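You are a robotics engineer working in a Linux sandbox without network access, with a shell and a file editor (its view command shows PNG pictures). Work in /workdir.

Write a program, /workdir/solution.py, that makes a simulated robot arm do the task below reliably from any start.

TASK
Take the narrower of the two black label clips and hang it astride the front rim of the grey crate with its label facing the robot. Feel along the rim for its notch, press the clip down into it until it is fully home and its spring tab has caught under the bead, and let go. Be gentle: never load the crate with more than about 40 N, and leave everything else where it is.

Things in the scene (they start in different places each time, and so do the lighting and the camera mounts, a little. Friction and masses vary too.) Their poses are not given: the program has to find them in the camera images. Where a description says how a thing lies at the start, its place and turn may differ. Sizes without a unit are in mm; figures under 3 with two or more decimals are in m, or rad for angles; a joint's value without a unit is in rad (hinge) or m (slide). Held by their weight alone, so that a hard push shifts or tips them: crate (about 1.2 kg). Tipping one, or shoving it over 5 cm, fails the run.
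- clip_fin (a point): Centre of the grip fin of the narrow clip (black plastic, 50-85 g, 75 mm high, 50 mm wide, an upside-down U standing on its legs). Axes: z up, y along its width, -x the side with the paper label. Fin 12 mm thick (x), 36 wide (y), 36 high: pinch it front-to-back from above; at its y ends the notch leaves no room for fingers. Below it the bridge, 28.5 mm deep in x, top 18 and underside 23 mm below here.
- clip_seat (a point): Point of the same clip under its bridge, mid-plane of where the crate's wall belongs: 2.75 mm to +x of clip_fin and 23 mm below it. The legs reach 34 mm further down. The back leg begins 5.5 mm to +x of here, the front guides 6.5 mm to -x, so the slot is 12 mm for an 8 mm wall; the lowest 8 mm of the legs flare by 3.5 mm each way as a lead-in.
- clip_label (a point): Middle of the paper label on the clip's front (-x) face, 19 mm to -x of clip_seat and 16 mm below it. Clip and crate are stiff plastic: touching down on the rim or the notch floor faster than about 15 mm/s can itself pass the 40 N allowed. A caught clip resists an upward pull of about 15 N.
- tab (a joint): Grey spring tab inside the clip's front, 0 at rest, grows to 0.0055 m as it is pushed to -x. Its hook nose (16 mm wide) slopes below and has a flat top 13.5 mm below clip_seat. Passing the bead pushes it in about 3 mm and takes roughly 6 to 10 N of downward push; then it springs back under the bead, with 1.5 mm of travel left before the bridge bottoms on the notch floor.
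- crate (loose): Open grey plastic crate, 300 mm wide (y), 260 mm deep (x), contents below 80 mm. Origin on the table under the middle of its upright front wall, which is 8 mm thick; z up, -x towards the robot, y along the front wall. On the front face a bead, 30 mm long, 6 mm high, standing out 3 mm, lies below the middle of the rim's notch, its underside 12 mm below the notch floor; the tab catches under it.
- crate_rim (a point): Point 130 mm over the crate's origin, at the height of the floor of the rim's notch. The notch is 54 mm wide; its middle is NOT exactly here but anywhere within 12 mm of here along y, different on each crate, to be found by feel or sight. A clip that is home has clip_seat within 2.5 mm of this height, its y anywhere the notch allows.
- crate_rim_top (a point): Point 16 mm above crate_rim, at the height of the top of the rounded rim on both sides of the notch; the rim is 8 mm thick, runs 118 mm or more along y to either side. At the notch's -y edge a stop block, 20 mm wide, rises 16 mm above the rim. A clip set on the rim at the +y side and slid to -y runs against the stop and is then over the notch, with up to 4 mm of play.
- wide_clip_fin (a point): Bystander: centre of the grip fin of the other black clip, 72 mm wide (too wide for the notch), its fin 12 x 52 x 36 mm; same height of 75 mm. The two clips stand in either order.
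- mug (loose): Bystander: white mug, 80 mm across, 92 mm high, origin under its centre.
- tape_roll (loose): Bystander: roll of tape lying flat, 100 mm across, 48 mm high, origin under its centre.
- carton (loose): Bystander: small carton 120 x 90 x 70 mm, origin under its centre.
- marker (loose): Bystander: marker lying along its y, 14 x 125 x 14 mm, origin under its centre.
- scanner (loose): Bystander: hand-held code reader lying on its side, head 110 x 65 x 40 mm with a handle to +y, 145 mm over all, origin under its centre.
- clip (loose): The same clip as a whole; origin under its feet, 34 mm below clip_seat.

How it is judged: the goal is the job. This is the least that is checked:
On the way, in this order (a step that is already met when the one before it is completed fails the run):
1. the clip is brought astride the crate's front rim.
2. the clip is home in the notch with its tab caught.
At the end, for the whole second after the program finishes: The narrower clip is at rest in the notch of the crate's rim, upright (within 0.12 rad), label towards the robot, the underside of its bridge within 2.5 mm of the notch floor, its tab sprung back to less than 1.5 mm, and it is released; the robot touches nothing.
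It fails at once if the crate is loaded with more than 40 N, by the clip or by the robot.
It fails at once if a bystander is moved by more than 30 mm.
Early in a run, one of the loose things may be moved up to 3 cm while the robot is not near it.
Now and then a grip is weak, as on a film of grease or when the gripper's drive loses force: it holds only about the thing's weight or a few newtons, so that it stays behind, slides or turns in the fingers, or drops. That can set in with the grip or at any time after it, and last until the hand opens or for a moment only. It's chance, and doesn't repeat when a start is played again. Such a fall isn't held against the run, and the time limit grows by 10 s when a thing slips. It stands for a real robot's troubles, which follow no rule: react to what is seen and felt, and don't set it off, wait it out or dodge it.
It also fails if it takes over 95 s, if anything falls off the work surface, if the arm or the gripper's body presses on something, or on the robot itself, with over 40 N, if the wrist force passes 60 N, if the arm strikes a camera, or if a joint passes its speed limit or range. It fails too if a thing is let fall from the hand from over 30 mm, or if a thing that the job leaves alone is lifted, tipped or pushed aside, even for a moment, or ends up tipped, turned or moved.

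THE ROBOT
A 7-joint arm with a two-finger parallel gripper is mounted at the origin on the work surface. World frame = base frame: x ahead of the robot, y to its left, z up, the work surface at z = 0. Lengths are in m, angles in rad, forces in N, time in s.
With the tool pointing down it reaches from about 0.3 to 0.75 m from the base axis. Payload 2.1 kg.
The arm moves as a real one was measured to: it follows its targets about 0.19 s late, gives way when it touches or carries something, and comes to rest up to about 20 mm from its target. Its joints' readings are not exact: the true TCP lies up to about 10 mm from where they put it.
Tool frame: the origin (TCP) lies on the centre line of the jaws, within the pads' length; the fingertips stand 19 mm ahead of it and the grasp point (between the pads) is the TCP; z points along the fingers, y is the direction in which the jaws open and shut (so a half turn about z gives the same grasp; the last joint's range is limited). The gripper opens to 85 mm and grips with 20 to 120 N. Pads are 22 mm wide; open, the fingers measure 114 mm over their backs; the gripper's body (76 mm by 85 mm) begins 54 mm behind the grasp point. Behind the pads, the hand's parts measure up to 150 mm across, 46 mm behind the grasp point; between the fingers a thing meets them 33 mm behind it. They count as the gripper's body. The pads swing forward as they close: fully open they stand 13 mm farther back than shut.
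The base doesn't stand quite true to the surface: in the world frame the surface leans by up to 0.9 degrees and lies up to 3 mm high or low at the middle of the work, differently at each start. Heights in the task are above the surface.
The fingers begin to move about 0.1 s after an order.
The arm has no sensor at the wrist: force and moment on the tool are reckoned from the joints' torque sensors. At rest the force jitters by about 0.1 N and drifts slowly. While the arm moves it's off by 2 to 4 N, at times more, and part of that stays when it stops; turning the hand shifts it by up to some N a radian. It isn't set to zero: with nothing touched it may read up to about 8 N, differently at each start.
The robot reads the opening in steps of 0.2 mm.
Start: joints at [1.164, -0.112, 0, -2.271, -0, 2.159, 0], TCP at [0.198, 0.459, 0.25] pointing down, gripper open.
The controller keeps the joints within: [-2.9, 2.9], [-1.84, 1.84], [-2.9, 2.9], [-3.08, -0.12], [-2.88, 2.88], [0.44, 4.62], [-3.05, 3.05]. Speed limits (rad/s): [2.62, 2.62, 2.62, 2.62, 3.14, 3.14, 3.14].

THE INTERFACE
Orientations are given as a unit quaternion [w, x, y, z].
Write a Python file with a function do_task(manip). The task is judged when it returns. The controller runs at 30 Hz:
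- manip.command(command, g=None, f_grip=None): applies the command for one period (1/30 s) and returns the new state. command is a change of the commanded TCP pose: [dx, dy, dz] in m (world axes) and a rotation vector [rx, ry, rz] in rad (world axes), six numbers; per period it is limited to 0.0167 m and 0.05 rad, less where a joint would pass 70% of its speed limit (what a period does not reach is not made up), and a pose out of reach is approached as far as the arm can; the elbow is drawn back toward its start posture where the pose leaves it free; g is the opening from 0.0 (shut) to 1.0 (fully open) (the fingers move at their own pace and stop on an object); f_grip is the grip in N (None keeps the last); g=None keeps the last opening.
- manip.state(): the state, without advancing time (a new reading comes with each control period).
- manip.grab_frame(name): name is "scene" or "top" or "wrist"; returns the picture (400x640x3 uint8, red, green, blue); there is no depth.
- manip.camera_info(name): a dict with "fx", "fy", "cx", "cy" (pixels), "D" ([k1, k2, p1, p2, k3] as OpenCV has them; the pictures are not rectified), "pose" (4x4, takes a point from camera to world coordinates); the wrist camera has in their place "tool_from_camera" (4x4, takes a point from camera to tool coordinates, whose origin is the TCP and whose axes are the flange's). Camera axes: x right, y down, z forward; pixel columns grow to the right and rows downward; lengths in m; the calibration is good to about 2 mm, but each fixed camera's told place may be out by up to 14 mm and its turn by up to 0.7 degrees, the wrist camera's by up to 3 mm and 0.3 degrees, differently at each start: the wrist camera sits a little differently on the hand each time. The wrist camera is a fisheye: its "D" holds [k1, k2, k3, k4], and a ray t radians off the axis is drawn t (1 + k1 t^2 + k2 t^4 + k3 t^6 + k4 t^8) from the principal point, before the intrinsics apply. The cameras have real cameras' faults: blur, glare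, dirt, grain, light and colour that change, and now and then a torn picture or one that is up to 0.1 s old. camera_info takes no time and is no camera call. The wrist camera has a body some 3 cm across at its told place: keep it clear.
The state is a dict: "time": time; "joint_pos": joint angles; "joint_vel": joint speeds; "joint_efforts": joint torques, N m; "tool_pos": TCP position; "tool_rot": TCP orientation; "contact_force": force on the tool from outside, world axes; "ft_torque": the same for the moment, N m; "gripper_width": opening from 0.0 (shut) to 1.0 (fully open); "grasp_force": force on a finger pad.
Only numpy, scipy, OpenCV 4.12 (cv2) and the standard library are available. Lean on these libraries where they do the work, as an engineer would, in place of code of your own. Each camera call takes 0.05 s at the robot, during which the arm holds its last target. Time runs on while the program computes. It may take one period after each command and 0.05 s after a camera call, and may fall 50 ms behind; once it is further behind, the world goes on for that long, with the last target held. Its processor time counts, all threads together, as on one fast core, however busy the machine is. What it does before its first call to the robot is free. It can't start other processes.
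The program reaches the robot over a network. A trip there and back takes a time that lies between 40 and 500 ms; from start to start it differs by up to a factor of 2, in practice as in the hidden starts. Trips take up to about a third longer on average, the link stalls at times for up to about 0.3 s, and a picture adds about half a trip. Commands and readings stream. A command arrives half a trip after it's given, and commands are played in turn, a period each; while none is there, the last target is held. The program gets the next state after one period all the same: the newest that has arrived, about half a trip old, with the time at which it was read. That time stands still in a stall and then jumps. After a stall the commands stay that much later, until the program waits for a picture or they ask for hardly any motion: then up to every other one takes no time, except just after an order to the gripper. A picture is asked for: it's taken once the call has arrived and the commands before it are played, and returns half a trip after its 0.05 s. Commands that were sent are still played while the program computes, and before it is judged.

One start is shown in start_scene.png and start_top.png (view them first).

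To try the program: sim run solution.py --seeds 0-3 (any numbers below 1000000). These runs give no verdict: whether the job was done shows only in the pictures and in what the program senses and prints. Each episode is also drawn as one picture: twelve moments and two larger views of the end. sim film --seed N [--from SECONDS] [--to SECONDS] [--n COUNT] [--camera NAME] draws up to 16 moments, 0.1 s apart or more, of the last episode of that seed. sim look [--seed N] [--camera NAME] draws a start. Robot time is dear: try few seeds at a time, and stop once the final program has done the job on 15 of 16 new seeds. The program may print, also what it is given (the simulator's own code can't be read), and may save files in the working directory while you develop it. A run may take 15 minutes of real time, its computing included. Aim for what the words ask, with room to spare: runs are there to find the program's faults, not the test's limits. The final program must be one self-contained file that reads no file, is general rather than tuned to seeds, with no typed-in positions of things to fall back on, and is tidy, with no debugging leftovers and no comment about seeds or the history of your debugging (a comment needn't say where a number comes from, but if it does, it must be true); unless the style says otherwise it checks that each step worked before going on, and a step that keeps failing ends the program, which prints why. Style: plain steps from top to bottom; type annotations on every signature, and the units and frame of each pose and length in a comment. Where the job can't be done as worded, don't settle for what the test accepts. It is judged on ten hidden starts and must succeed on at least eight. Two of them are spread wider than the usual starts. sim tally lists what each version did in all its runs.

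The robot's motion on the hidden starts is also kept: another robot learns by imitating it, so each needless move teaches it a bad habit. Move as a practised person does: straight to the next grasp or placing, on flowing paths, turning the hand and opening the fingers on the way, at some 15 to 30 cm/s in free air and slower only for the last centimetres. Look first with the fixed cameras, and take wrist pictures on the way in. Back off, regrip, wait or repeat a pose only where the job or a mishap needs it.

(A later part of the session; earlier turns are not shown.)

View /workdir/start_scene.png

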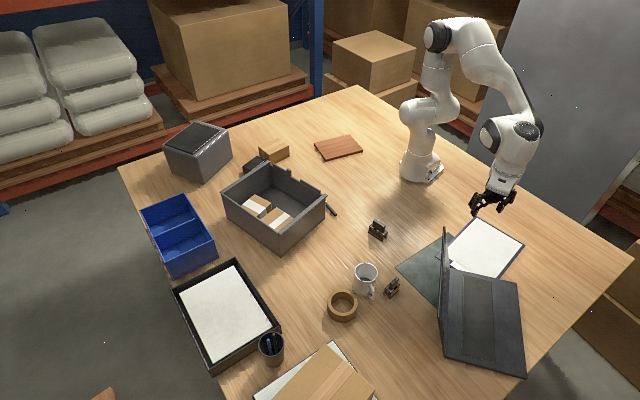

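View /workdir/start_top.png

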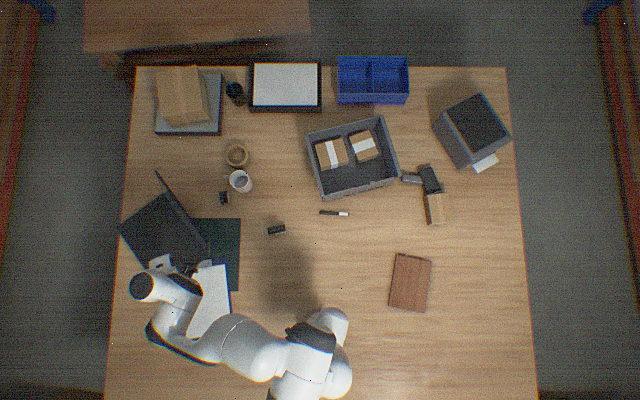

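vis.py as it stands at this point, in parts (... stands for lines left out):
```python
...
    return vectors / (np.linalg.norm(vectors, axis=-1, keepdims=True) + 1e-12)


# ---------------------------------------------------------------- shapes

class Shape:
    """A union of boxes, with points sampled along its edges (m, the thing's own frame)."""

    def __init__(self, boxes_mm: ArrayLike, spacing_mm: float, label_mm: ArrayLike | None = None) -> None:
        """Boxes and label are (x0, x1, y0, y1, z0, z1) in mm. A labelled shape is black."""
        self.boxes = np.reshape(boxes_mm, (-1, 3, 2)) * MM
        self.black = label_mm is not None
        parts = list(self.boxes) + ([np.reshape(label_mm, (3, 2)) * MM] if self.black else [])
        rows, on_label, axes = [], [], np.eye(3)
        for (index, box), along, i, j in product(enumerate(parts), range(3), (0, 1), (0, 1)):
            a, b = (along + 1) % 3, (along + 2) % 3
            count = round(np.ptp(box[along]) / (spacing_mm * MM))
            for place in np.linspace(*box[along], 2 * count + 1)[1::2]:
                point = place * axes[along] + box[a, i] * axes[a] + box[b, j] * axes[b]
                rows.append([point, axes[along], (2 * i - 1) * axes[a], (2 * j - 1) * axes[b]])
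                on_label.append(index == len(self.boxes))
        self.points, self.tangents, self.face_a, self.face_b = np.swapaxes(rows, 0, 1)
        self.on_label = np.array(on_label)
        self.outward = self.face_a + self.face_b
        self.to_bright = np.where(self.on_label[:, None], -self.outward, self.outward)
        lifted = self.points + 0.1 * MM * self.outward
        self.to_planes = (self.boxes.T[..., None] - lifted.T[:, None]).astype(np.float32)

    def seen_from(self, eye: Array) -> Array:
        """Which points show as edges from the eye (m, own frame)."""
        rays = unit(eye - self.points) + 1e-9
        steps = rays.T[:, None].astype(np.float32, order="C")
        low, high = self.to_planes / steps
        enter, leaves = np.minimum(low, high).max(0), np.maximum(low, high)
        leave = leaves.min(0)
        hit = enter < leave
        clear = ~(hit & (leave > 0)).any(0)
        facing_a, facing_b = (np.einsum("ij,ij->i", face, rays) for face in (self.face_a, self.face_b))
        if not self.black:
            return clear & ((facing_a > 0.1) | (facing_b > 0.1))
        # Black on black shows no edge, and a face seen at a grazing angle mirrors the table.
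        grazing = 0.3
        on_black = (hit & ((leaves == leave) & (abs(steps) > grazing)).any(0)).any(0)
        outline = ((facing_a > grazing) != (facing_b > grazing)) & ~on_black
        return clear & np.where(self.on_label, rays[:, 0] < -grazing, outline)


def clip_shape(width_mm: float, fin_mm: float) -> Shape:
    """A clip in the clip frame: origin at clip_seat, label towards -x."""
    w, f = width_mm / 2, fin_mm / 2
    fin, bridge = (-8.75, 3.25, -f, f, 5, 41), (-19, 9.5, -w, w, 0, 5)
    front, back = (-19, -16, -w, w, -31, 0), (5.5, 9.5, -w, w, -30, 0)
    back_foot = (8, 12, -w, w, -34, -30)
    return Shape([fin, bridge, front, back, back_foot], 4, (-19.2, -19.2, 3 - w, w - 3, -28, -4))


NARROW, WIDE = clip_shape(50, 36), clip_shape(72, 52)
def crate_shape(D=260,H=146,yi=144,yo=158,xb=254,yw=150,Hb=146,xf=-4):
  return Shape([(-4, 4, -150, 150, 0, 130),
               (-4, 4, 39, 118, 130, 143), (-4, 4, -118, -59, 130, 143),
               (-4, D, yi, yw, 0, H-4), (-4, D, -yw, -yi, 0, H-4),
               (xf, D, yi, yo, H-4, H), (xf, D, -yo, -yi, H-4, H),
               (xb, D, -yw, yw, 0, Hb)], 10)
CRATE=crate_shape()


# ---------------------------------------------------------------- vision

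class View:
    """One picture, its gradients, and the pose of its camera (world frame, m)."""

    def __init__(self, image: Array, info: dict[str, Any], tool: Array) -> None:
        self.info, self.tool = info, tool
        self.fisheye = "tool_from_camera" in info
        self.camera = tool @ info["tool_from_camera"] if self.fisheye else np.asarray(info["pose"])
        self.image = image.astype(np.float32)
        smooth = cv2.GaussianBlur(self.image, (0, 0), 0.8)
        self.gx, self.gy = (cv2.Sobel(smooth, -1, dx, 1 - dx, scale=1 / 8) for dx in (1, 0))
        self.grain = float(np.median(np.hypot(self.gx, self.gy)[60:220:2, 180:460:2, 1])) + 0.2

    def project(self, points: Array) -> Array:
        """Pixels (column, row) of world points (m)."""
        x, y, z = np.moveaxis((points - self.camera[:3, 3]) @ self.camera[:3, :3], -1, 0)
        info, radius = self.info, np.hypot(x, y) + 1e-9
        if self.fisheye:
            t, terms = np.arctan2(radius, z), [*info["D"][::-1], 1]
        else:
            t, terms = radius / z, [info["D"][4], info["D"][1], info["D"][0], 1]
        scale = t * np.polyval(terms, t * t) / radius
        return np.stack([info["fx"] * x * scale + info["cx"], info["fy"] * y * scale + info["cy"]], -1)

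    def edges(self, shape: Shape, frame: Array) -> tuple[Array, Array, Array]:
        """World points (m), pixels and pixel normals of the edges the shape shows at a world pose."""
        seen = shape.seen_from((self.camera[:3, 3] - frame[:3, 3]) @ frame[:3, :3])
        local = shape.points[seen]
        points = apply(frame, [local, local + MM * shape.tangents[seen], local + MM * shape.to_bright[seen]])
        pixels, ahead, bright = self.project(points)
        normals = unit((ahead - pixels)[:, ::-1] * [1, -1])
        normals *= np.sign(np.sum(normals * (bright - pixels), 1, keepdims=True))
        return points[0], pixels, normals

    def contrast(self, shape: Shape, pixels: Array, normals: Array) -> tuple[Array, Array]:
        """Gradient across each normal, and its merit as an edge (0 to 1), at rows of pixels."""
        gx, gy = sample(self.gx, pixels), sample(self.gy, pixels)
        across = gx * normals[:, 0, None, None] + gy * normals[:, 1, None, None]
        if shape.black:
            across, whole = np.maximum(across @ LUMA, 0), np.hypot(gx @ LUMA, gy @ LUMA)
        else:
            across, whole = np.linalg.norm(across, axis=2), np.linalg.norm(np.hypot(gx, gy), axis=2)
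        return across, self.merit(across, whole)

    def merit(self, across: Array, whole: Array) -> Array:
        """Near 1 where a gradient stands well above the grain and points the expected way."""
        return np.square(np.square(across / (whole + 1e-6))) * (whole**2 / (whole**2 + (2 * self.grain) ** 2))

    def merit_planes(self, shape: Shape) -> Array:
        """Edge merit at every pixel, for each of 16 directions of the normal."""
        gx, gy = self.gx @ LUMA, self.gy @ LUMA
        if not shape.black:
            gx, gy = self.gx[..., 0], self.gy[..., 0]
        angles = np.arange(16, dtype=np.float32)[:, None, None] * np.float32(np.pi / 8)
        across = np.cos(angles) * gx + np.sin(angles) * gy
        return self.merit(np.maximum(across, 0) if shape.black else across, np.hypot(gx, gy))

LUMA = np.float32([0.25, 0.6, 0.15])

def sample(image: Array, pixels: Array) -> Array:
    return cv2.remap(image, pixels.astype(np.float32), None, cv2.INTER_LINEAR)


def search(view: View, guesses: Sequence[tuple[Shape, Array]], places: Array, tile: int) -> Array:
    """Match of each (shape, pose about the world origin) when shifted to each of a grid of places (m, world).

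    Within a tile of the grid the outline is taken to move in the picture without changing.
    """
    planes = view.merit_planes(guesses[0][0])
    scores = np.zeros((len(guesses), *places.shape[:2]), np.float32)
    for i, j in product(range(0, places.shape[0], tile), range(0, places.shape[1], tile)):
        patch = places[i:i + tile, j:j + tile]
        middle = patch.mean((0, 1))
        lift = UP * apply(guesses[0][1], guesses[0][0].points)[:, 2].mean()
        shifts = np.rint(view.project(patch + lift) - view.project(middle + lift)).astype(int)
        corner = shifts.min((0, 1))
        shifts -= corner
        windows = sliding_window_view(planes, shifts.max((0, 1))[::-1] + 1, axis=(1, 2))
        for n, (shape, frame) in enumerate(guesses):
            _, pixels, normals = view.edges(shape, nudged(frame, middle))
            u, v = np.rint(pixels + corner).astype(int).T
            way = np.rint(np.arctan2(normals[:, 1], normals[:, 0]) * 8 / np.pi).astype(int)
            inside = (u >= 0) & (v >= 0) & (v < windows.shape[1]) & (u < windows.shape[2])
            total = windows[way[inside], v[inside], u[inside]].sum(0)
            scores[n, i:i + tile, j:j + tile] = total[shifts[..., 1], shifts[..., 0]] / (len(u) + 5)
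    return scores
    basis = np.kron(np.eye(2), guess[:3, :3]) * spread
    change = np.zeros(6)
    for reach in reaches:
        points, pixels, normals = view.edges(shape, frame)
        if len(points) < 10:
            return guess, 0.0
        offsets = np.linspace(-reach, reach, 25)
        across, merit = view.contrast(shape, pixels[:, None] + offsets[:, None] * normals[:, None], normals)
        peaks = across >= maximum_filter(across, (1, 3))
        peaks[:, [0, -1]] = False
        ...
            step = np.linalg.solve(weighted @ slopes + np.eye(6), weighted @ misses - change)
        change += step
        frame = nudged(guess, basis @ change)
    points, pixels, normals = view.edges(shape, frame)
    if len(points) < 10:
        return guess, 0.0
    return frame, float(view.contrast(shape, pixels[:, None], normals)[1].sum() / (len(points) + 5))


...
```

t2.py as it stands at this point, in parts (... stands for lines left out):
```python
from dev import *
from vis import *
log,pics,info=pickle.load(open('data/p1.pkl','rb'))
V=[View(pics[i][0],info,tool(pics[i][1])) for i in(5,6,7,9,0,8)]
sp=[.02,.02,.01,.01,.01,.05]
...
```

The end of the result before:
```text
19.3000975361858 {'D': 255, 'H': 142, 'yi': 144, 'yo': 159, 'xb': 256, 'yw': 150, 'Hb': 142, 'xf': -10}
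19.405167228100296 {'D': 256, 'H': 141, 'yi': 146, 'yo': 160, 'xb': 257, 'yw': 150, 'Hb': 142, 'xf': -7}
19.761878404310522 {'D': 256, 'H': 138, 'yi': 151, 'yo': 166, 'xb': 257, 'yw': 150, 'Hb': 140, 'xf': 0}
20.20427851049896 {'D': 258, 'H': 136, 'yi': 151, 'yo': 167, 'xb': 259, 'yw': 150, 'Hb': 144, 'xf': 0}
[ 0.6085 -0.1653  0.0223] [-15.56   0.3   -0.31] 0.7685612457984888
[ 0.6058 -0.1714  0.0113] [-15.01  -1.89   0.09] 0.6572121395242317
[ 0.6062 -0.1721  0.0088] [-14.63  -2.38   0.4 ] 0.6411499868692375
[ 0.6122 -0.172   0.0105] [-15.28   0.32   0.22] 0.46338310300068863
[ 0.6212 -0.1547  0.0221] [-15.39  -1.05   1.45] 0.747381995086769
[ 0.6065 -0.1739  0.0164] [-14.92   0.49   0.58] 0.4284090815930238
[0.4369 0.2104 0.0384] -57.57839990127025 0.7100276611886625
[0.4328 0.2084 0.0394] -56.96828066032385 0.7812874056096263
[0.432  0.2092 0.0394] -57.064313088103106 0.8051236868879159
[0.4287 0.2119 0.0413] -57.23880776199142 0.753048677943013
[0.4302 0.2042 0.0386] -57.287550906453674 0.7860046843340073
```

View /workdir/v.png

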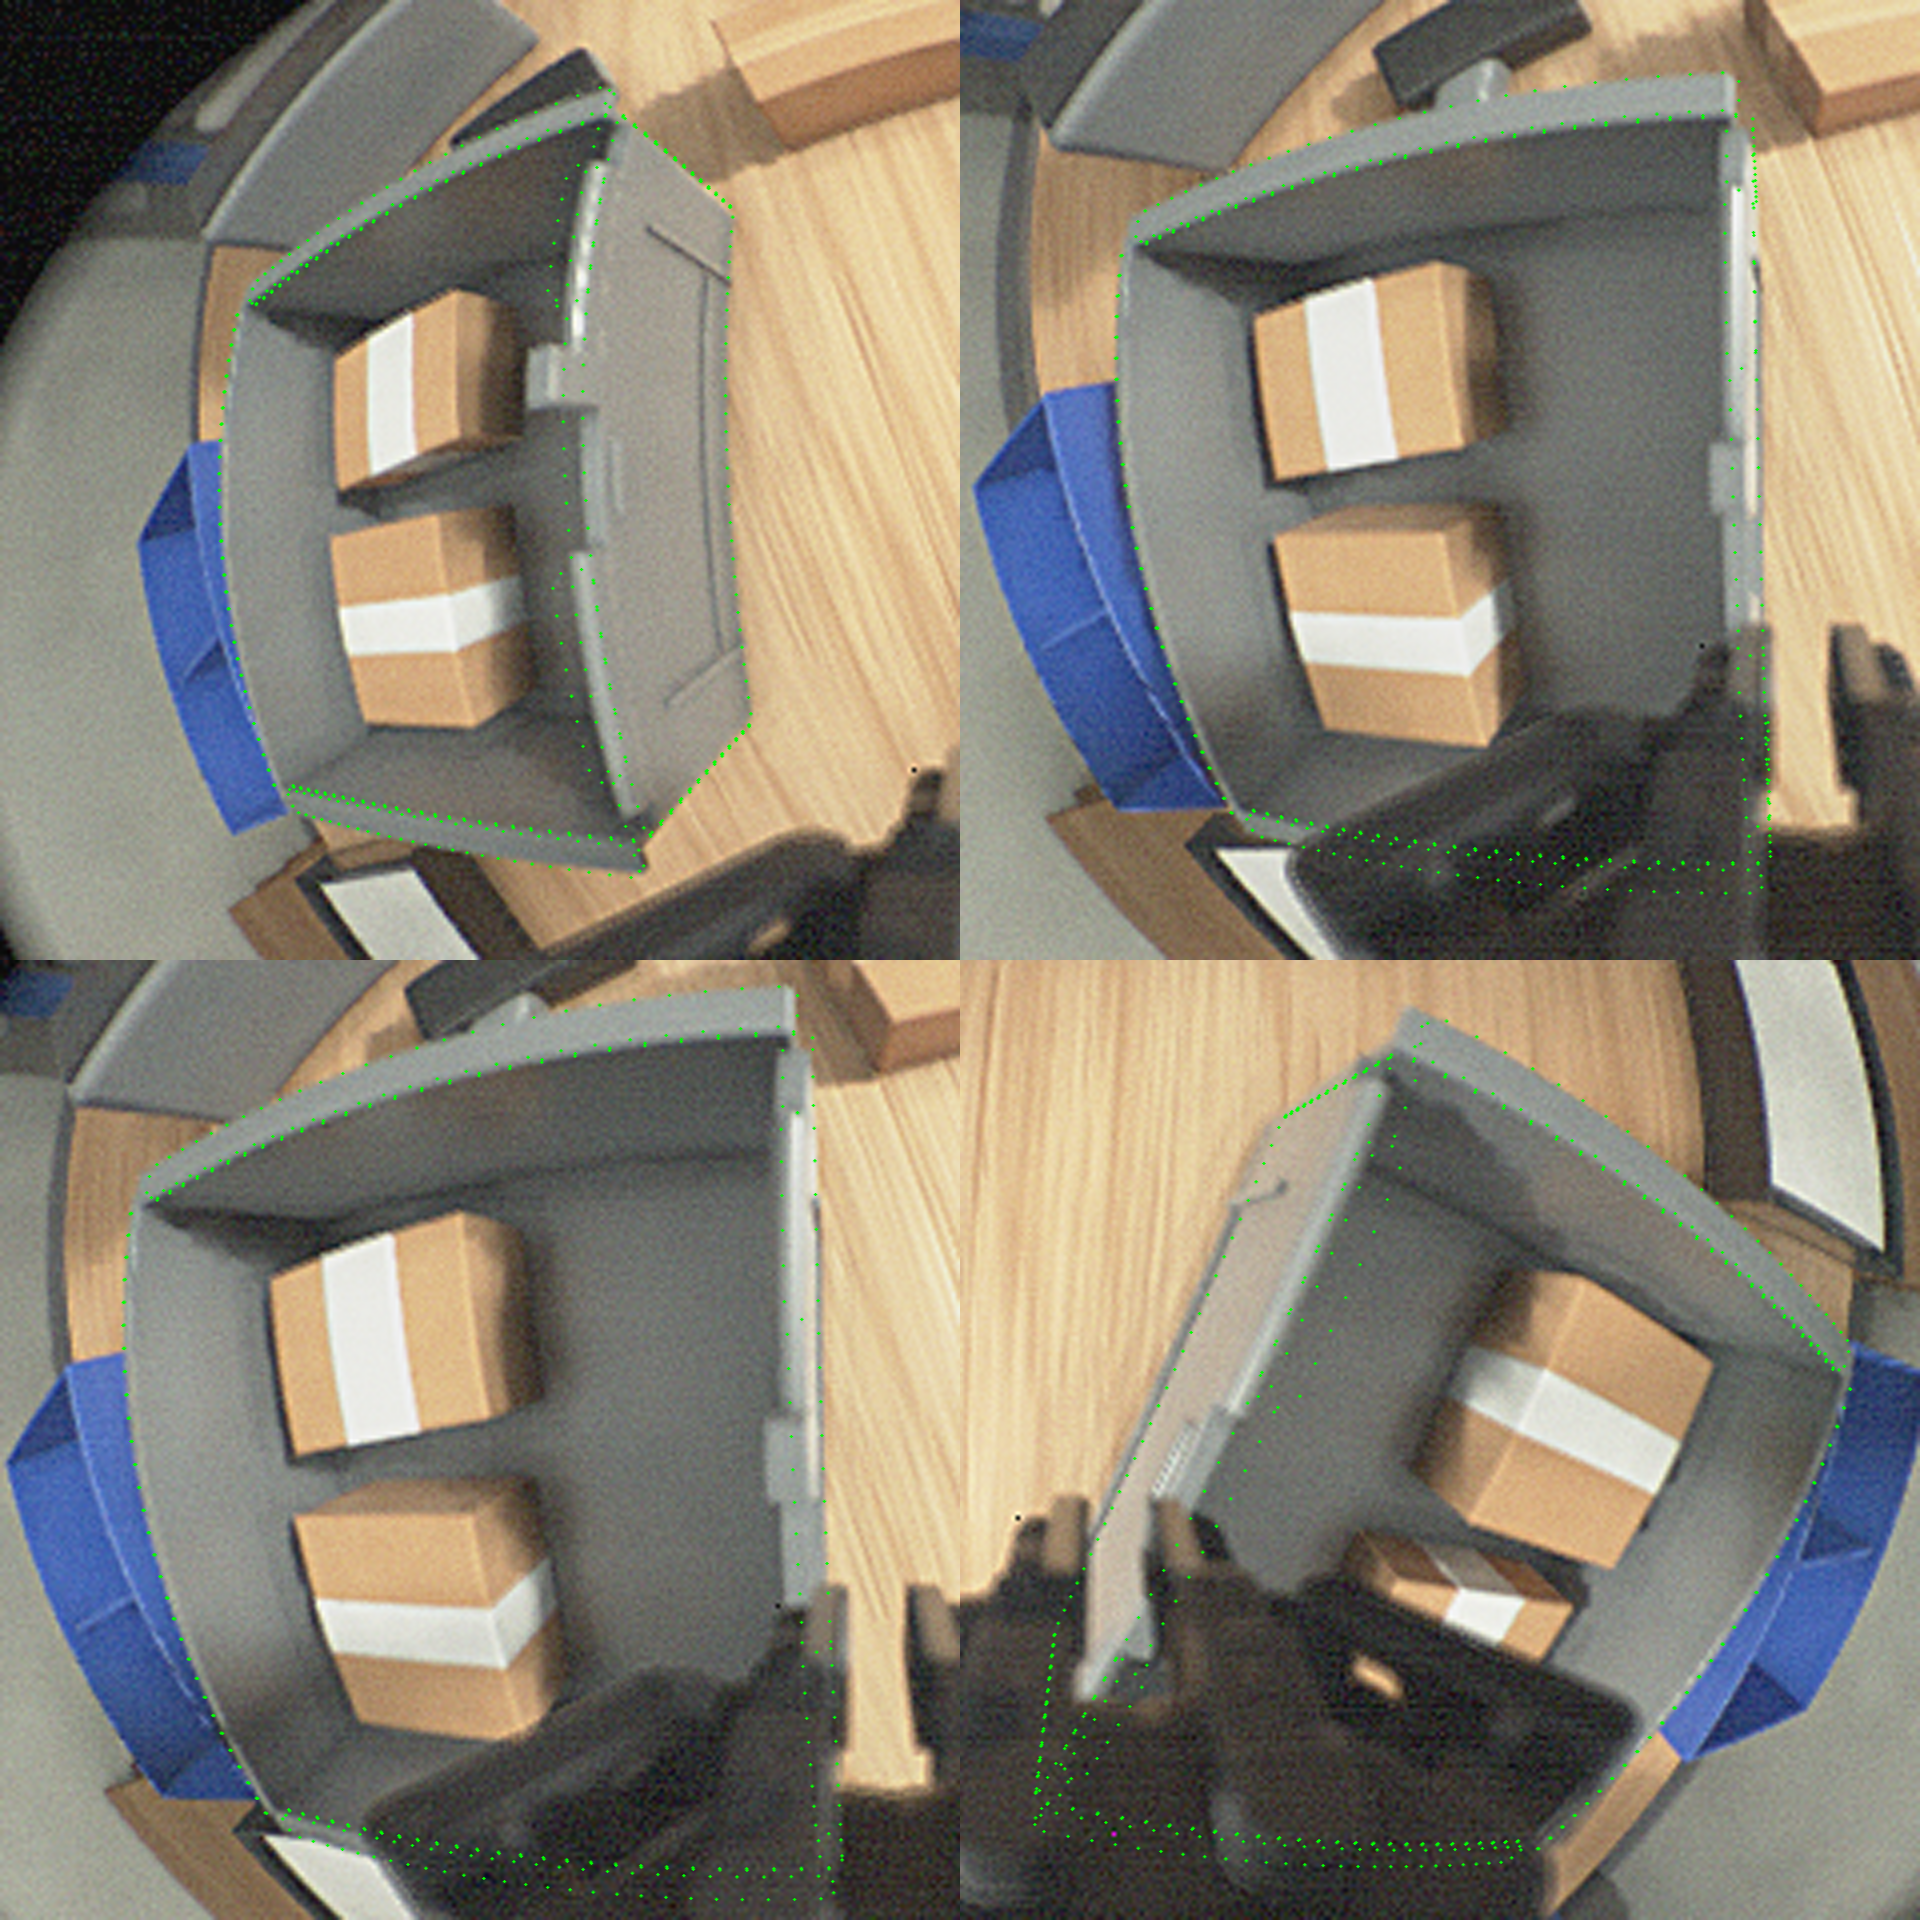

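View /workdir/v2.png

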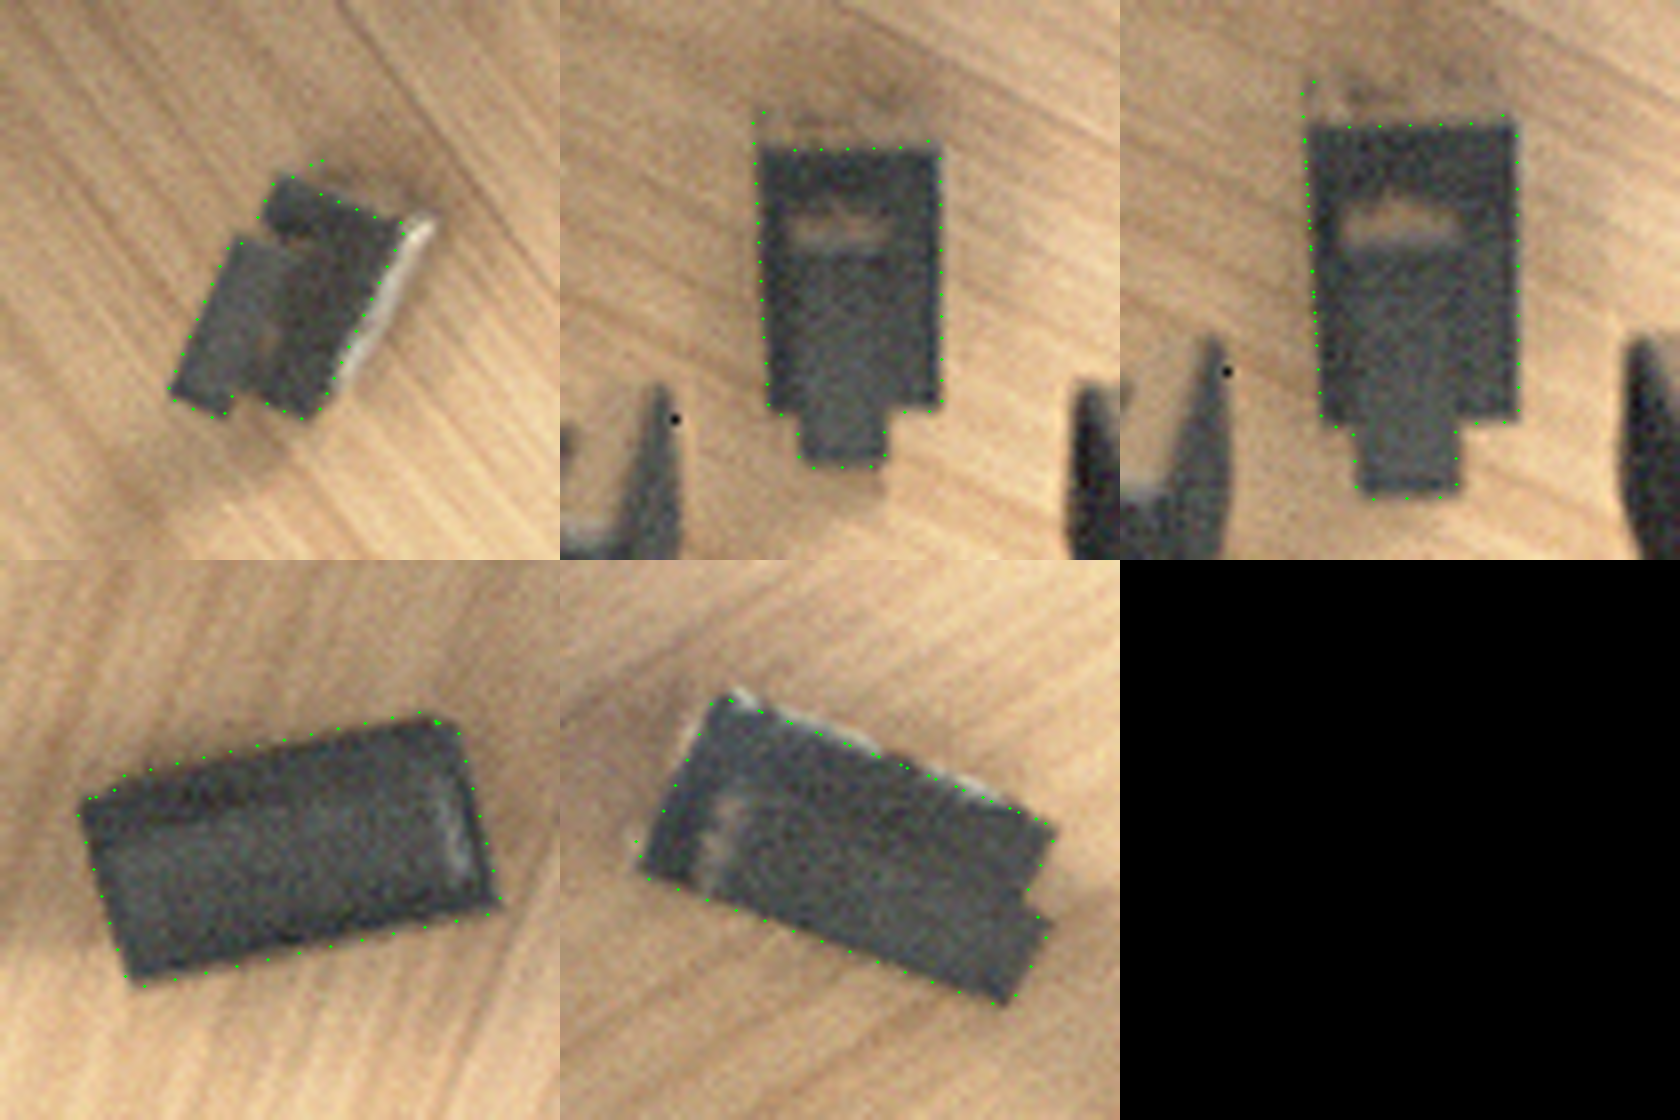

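```bash
cd /workdir; python3 - <<'E'
s=open('vis.py').read()
head=s[:s.index('# ---------------------------------------------------------------- shapes')]
open('vis.py','w').write(head+'''# ---------------------------------------------------------------- shapes

BRIGHTER, WARMER = 0, 1  # the two ways in which a picture can change across an edge
CHANNELS = np.float32([[0.25, 0.6, 0.15], [1.0, -0.3, -0.4]])
X, Y, Z = np.eye(3)


class Shape:
    """Points along a thing's edges (m, the thing's own frame)."""

    def __init__(self, lines: Sequence[tuple], spacing_mm: float) -> None:
        """A line is: start (mm), end (mm), channel, side on which it rises, two face normals."""
        rows = []
        for start, end, *rest in lines:
            run = np.subtract(end, start)
            count = round(np.linalg.norm(run) / spacing_mm)
            rows += [(point * MM, unit(run), *rest) for point in np.linspace(start, end, 2 * count + 1)[1::2]]
        self.points, self.tangents, self.channels, self.rising, *self.faces = map(np.array, zip(*rows))

    def seen_from(self, eye: Array) -> Array:
        """Which points show as edges from the eye (m, own frame)."""
        return (np.sum(self.faces * unit(eye - self.points), 2) > 0.03).all(0)


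class ClipShape(Shape):
    """A black clip with a white label. Clip frame: origin at clip_seat, label towards -x."""

    def __init__(self, width_mm: float, fin_mm: float) -> None:
        w, f = width_mm / 2, fin_mm / 2
        # Boxes as (x0, x1, y0, y1, z0, z1) in mm, clip frame.
        fin, bridge = (-8.75, 3.25, -f, f, 5, 41), (-19, 9.5, -w, w, 0, 5)
        front, back = (-19, -16, -w, w, -31, 0), (5.5, 9.5, -w, w, -34, 0)
        label = (-19.2, -19.2, 3 - w, w - 3, -28, -4)
        boxes = np.reshape([fin, bridge, front, back, label], (-1, 3, 2))
        lines, axes = [], np.eye(3)
        for (box, sign), along, i, j in product(zip(boxes, (1, 1, 1, 1, -1)), range(3), (0, 1), (0, 1)):
            a, b = (along + 1) % 3, (along + 2) % 3
            ends = np.outer(box[along], axes[along]) + box[a, i] * axes[a] + box[b, j] * axes[b]
            faces = (2 * i - 1) * axes[a], (2 * j - 1) * axes[b]
            lines.append((*ends, BRIGHTER, sign * sum(faces), *faces))
        super().__init__(lines, 4)
        self.on_label = self.points[:, 0] < -19.1 * MM
        lifted = self.points + 0.1 * MM * sum(self.faces)
        self.to_planes = np.ascontiguousarray(MM * boxes[:-1].T[..., None] - lifted.T[:, None], np.float32)
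        self.core = MM * np.array([(-2.75, y, z) for y in np.linspace(5 - f, f - 5, 4) for z in (5, 20, 35)])

    def seen_from(self, eye: Array) -> Array:
        """Black on black shows no edge, and a face seen at a grazing angle mirrors the table."""
        grazing = 0.3
        rays = unit(eye - self.points) + 1e-9
        steps = np.ascontiguousarray(rays.T[:, None], np.float32)
        low, high = self.to_planes / steps
        leaves = np.maximum(low, high)
        leave = leaves.min(0)
        hit = np.minimum(low, high).max(0) < leave
        hidden = (hit & (leave > 0)).any(0)
        on_black = (hit & ((leaves == leave) & (abs(steps) > grazing)).any(0)).any(0)
        first, second = (np.einsum("ij,ij->i", face, rays) > grazing for face in self.faces)
        return ~hidden & np.where(self.on_label, rays[:, 0] < -grazing, (first != second) & ~on_black)


def crate_shape(yw=150,yo=166,yi=151,Ho=140,Hi=140,xf=-2,xb=266,Hb=140,yb=148,xbb=256,rim=4.2):
    lines = [((-4, -yw, 0), (-4, yw, 0), WARMER, -X - Z, -X, -X),
             ((4, -15, 130), (4, 15, 130), BRIGHTER, -X, Z, Z),
             ((xb, -150, Hb), (xb, 150, Hb), WARMER, X, -X, -X),
             ((xbb, -140, 0), (xbb, 140, 0), WARMER, X - Z, X, X)]
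    for s in (-1, 1):
        lines += [((-4, s * yw, 0), (-4, s * yw, 120), WARMER, s * Y, -X, -s * Y),
                  ((rim, s * 60, 142), (rim, s * 118, 142), BRIGHTER, -X, Z, Z),
                  ((0, s * yo, Ho), (250, s * yo, Ho), WARMER, s * Y, Z, -s * Y),
                  ((10, s * yi, Hi), (250, s * yi, Hi), BRIGHTER, s * Y, Z, Z),
                  ((xf, s * 153, Ho), (xf, s * 163, Ho), WARMER, -X, Z, Z),
                  ((0, s * yb, 0), (250, s * yb, 0), WARMER, s * Y - Z, s * Y, s * Y),
                  ((-4, s * yw, 0), (-4, s * yw, 120), WARMER, -X, X, s * Y),
                  ((-4, s * 60, 143), (-4, s * 118, 143), WARMER, -X, X, X)]
    return Shape(lines, 5)


NARROW, WIDE, CRATE = ClipShape(50, 36), ClipShape(72, 52), crate_shape()


# ---------------------------------------------------------------- vision

class View:
    """One picture, its gradients, and the poses of its camera and of the tool (m, world frame)."""

    def __init__(self, image: Array, info: dict[str, Any], tool: Array) -> None:
        self.info, self.tool = info, tool
        self.fisheye = "tool_from_camera" in info
        self.camera = tool @ info["tool_from_camera"] if self.fisheye else np.asarray(info["pose"])
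        self.image = image.astype(np.float32)
        smooth = cv2.GaussianBlur(cv2.transform(self.image, CHANNELS), (0, 0), 0.8)
        self.gx, self.gy = (cv2.Sobel(smooth, -1, dx, 1 - dx, scale=1 / 8) for dx in (1, 0))
        middle = np.s_[60:220:2, 180:460:2]
        self.grain = np.median(np.hypot(self.gx[middle], self.gy[middle]), (0, 1)) + np.float32(0.2)
        if self.fisheye:
            for gradient in (self.gx, self.gy):
                cv2.fillPoly(gradient, [HAND_PIXELS], 0)

    def project(self, points: Array) -> Array:
        """Pixels (column, row) of world points (m)."""
        local = (points - self.camera[:3, 3]) @ self.camera[:3, :3]
        info, radius = self.info, np.hypot(local[..., :1], local[..., 1:2]) + 1e-9
        if self.fisheye:
            t, terms = np.arctan2(radius, local[..., 2:]), [*info["D"][::-1], 1]
        else:
            t, terms = radius / local[..., 2:], [info["D"][4], info["D"][1], info["D"][0], 1]
        plane = local[..., :2] * (t * np.polyval(terms, t * t) / radius)
        return plane * [info["fx"], info["fy"]] + [info["cx"], info["cy"]]

    def edges(self, shape: Shape, frame: Array) -> tuple[Array, Array, Array, Array]:
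        """World points (m), pixels, pixel normals and channels of the shape's edges at a world pose."""
        seen = shape.seen_from((self.camera[:3, 3] - frame[:3, 3]) @ frame[:3, :3])
        local = shape.points[seen]
        points = apply(frame, [local, local + MM * shape.tangents[seen], local + MM * shape.rising[seen]])
        pixels, ahead, rising = self.project(points)
        normals = unit((ahead - pixels)[:, ::-1] * [1, -1])
        normals *= np.sign(np.sum(normals * (rising - pixels), 1, keepdims=True))
        return points[0], pixels, normals, shape.channels[seen]

    def contrast(self, pixels: Array, normals: Array, channels: Array) -> tuple[Array, Array]:
        """Gradient along each normal, and its merit as an edge, at one row of pixels per normal."""
        gx, gy = (sample(g, pixels)[np.arange(len(pixels)), :, channels] for g in (self.gx, self.gy))
        across = np.maximum(gx * normals[:, :1] + gy * normals[:, 1:], 0)
        return across, merit(across, np.hypot(gx, gy), self.grain[channels, None])

    def merit_planes(self, channel: int) -> Array:
        """Edge merit at every pixel, for each of 16 directions of the normal."""
        gx, gy = self.gx[..., channel].copy(), self.gy[..., channel].copy()
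        angles = np.arange(16, dtype=np.float32)[:, None, None] * np.float32(np.pi / 8)
        across = np.maximum(np.cos(angles) * gx + np.sin(angles) * gy, 0)
        return merit(across, np.hypot(gx, gy), self.grain[channel])


HAND_PIXELS = np.int32([(165, 400), (165, 285), (235, 240), (285, 238), (300, 224), (350, 224), (365, 238), (410, 240), (480, 285), (480, 400)])


def sample(image: Array, pixels: Array) -> Array:
    return cv2.remap(image, pixels.astype(np.float32), None, cv2.INTER_LINEAR)


def merit(across: Array, whole: Array, grain: Array) -> Array:
    """0 to 1; near 1 where a gradient stands well above the grain and points the expected way."""
    return np.square(np.square(across / (whole + 1e-6))) * (whole**2 / (whole**2 + (2 * grain) ** 2))


'''+s[s.index('def search'):].replace('planes = view.merit_planes(guesses[0][0])','planes = np.stack([view.merit_planes(channel) for channel in np.unique(guesses[0][0].channels)])').replace('_, pixels, normals = view','_, pixels, normals, channels = view').replace('windows[way[inside]','windows[channels[inside], way[inside]').replace('axis=(1, 2))','axis=(2, 3))').replace('windows.shape[2]','windows.shape[3]').replace('windows.shape[1]','windows.shape[2]').replace('points, pixels, normals = view','points, pixels, normals, channels = view').replace('across, merit = view.contrast(shape, pixels[:, None] + offsets[:, None] * normals[:, None], normals)','across, merits = view.contrast(pixels[:, None] + offsets[:, None] * normals[:, None], normals, channels)').replace('* merit','* merits').replace('view.contrast(shape, pixels[:, None], normals)','view.contrast(pixels[:, None], normals, channels)'))
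E
sed -i 's/,16,col,-1/,22,col,-1/' dev.py
cat > t2.py <<'E'
from dev import *
from vis import *
from scipy.optimize import least_squares
log,pics,info=pickle.load(open('data/p1.pkl','rb'))
V=[View(pics[i][0],info,tool(pics[i][1])) for i in(5,6,7,9,0,8,1)]
sp=np.array([.02,.02,.01,.01,.01,.05])
T=[refine(v,CRATE,pose((.605,-.17,.012),-.27),sp,(12,9,6,4,3,2,2))[0] for v in V]
T0=[pose((.605,-.17,.008),-.27)]*len(V)
for d in load():
    P=table_grid((.55,-.05),(120,180),.004)
    G=[(CRATE,pose(yaw=y)) for y in np.radians(np.arange(-44,45,2))]
    for n in('top','scene'):
        v=View(d[n],d['info'][n],None);s=search(v,G,P,60);n,i,j=np.unravel_index(s.argmax(),s.shape);g=nudged(G[n][1],P[i,j]);t,q=refine(v,CRATE,g,sp);V.append(v);T.append(t);T0.append(g)
p=dict(yw=150,yo=166,yi=151,Ho=140,Hi=140,xf=-2,xb=266,Hb=140,yb=148,xbb=256)
import vis
def fit(V,T,T0,p,W):
  K=list(p);p0=dict(p)
  for reach in(3,3,3,2.5,2.5,2,2,2,2,2,2,2):
    s=crate_shape(**p);ss=[crate_shape(**{**p,k:p[k]+.001}) for k in K];n=len(K)+6*len(V);A=np.zeros((n,n));b=np.zeros(n);rs=[]
    for m,(v,t) in enumerate(zip(V,T)):
        pts,px,nn,ch=v.edges(s,t);seen=s.seen_from((v.camera[:3,3]-t[:3,3])@t[:3,:3]);off=np.linspace(-reach,reach,61)
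        a,me=v.contrast(px[:,None]+off[:,None]*nn[:,None],nn,ch);bi=a.argmax(1);near=a**2*np.exp(-.5*(off-off[bi,None])**2)+1e-9;r=near@off/near.sum(1);w=me[np.arange(len(bi)),bi]*(bi>0)*(bi<60)/(1+(r/(.35*reach))**2)*W[m]
        J=np.zeros((len(r),n))
        for k,s2 in enumerate(ss):J[:,k]=((v.project(apply(t,s2.points[seen]))-px)*nn).sum(1)/.001
        o=len(K)+6*m
        for k in range(6):J[:,o+k]=((v.project(apply(nudged(t,np.eye(6)[k]*1e-5),s.points[seen]))-px)*nn).sum(1)/1e-5
        A+=J.T*w@J;b+=J.T@(w*r);A[o:o+6,o:o+6]+=np.diag(sp**-2);b[o:o+6]+=difference(T0[m],t)*sp**-2;rs.append(np.sqrt((w*r*r).sum()/w.sum()))
    A[:len(K),:len(K)]+=np.eye(len(K))*.01
    x=np.linalg.solve(A,b);p={k:p[k]+x[i] for i,k in enumerate(K)};T=[nudged(t,x[len(K)+6*m:][:6]) for m,t in enumerate(T)]
    print({k:round(float(v),1) for k,v in p.items()},np.round(rs[:7],2))
  return p,T
p,T=fit(V,T,T0,p,[1]*7+[.2]*24)
s=crate_shape(**p)
for v,t in zip(V,T): print(t[:3,3].round(4),R.from_matrix(t[:3,:3]).as_euler('ZYX',True).round(2),round(refine(v,s,t,sp)[1],2))
grid([show(v,[(s,t)],240,4) for v,t in zip(V[:4],T)],2)
E
OPENBLAS_NUM_THREADS=1 python3 t2.py
```

View /workdir/v.png

```text
{'yw': 149.9, 'yo': 167.2, 'yi': 149.4, 'Ho': 141.4, 'Hi': 144.5, 'xf': -0.8, 'xb': 261.2, 'Hb': 148.0, 'yb': 156.0, 'xbb': 264.5} [0.38 0.52 0.48 0.34 0.48 0.45 0.57]
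{'yw': 149.6, 'yo': 167.3, 'yi': 148.8, 'Ho': 141.3, 'Hi': 145.3, 'xf': -0.2, 'xb': 260.2, 'Hb': 149.3, 'yb': 157.9, 'xbb': 266.5} [0.33 0.42 0.36 0.35 0.49 0.38 0.5 ]
{'yw': 149.3, 'yo': 167.3, 'yi': 148.6, 'Ho': 141.1, 'Hi': 145.4, 'xf': 0.3, 'xb': 260.0, 'Hb': 149.8, 'yb': 158.6, 'xbb': 266.8} [0.34 0.44 0.37 0.39 0.49 0.35 0.51]
{'yw': 149.3, 'yo': 167.4, 'yi': 148.6, 'Ho': 141.1, 'Hi': 145.4, 'xf': 0.5, 'xb': 259.7, 'Hb': 150.2, 'yb': 158.8, 'xbb': 267.7} [0.31 0.37 0.33 0.35 0.43 0.32 0.45]
{'yw': 149.2, 'yo': 167.4, 'yi': 148.5, 'Ho': 141.1, 'Hi': 145.5, 'xf': 0.5, 'xb': 259.5, 'Hb': 150.6, 'yb': 158.8, 'xbb': 267.7} [0.32 0.37 0.33 0.36 0.42 0.32 0.45]
{'yw': 149.2, 'yo': 167.3, 'yi': 148.6, 'Ho': 141.4, 'Hi': 145.5, 'xf': 0.3, 'xb': 259.2, 'Hb': 151.2, 'yb': 158.7, 'xbb': 267.6} [0.29 0.29 0.25 0.32 0.34 0.28 0.38]
{'yw': 149.2, 'yo': 167.3, 'yi': 148.6, 'Ho': 141.5, 'Hi': 145.6, 'xf': 0.2, 'xb': 259.0, 'Hb': 151.7, 'yb': 158.6, 'xbb': 267.6} [0.3  0.28 0.22 0.32 0.34 0.28 0.37]
{'yw': 149.2, 'yo': 167.3, 'yi': 148.6, 'Ho': 141.6, 'Hi': 145.6, 'xf': 0.2, 'xb': 258.7, 'Hb': 152.3, 'yb': 158.6, 'xbb': 267.5} [0.3  0.27 0.21 0.31 0.35 0.28 0.36]
{'yw': 149.2, 'yo': 167.3, 'yi': 148.6, 'Ho': 141.7, 'Hi': 145.6, 'xf': 0.2, 'xb': 258.5, 'Hb': 153.0, 'yb': 158.6, 'xbb': 267.5} [0.3  0.27 0.21 0.31 0.35 0.28 0.36]
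{'yw': 149.2, 'yo': 167.3, 'yi': 148.5, 'Ho': 141.7, 'Hi': 145.6, 'xf': 0.1, 'xb': 258.2, 'Hb': 153.8, 'yb': 158.5, 'xbb': 267.5} [0.31 0.26 0.21 0.31 0.35 0.28 0.35]
{'yw': 149.1, 'yo': 167.4, 'yi': 148.5, 'Ho': 141.7, 'Hi': 145.6, 'xf': 0.1, 'xb': 257.8, 'Hb': 154.6, 'yb': 158.5, 'xbb': 267.5} [0.31 0.26 0.22 0.3  0.34 0.28 0.34]
{'yw': 149.1, 'yo': 167.4, 'yi': 148.4, 'Ho': 141.6, 'Hi': 145.6, 'xf': 0.1, 'xb': 257.4, 'Hb': 155.8, 'yb': 158.5, 'xbb': 267.5} [0.3  0.25 0.23 0.3  0.33 0.28 0.33]
[ 0.6116 -0.1655  0.0112] [-15.48  -1.2    0.19] 0.62
[ 0.6024 -0.1703  0.0062] [-15.92  -0.24  -0.85] 0.38
[ 0.6022 -0.1665  0.0096] [-16.22   0.29  -0.16] 0.34
[ 0.6056 -0.1737  0.0071] [-15.73  -1.01  -0.6 ] 0.4
[ 0.6222 -0.1551  0.0155] [-14.76  -0.05   1.12] 0.57
[ 0.6083 -0.1737  0.0059] [-1.523e+01 -1.010e+00  1.000e-02] 0.32
[ 0.6179 -0.1508  0.0169] [-13.99  -0.82   1.33] 0.65
[ 0.6061 -0.1635 -0.0016] [-17.2   -0.03  -0.04] 0.83
[ 0.5828 -0.166  -0.0014] [-16.19   0.12   0.2 ] 0.76
[ 0.5957 -0.1855  0.0089] [-2.32 -0.18 -0.08] 0.73
[ 0.579  -0.1759 -0.0195] [-1.22  0.01  0.52] 0.75
[ 0.6196 -0.0878 -0.007 ] [15.21  0.15  0.03] 0.64
[ 0.6381 -0.1093 -0.0122] [15.99  0.05 -0.13] 0.72
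[ 0.6194 -0.1563  0.0053] [ 2.79 -0.18 -0.18] 0.78
[ 0.6257 -0.144  -0.0024] [ 2.4  -0.15 -0.08] 0.75
[ 0.5734 -0.1208 -0.0076] [-14.87   0.02   0.06] 0.76
[ 0.5751 -0.1282  0.0013] [-14.57   0.14  -0.07] 0.66
[ 0.5206 -0.0937 -0.0077] [-7.76  0.14  0.06] 0.72
[ 0.53   -0.1019  0.003 ] [-6.68  0.02 -0.01] 0.6
[ 0.463  -0.1802  0.0142] [-3.96  0.06 -0.11] 0.78
[ 0.4864 -0.1725  0.0043] [-3.49 -0.05  0.25] 0.7
[ 0.4788 -0.0284  0.0049] [-9.18 -0.12  0.01] 0.73
[ 0.4656 -0.016   0.002 ] [-9.31 -0.04  0.35] 0.75
[ 0.53   -0.0305  0.0033] [9.59 0.07 0.08] 0.8
[ 0.5398 -0.026   0.0015] [ 9.52 -0.1  -0.42] 0.85
[ 0.5641 -0.0055  0.    ] [-9.61  0.01 -0.11] 0.64
[ 0.5466 -0.0025 -0.0087] [-9.29 -0.    0.04] 0.74
[ 0.5835 -0.1446 -0.0081] [-12.39   0.19   0.04] 0.82
[ 0.5902 -0.1316 -0.0031] [-12.04   0.02   0.37] 0.66
[ 0.4898 -0.2044  0.0073] [-1.593e+01 -9.000e-02 -1.000e-02] 0.85
[ 5.042e-01 -2.179e-01 -5.000e-04] [-1.622e+01  1.000e-02 -2.700e-01] 0.78
```

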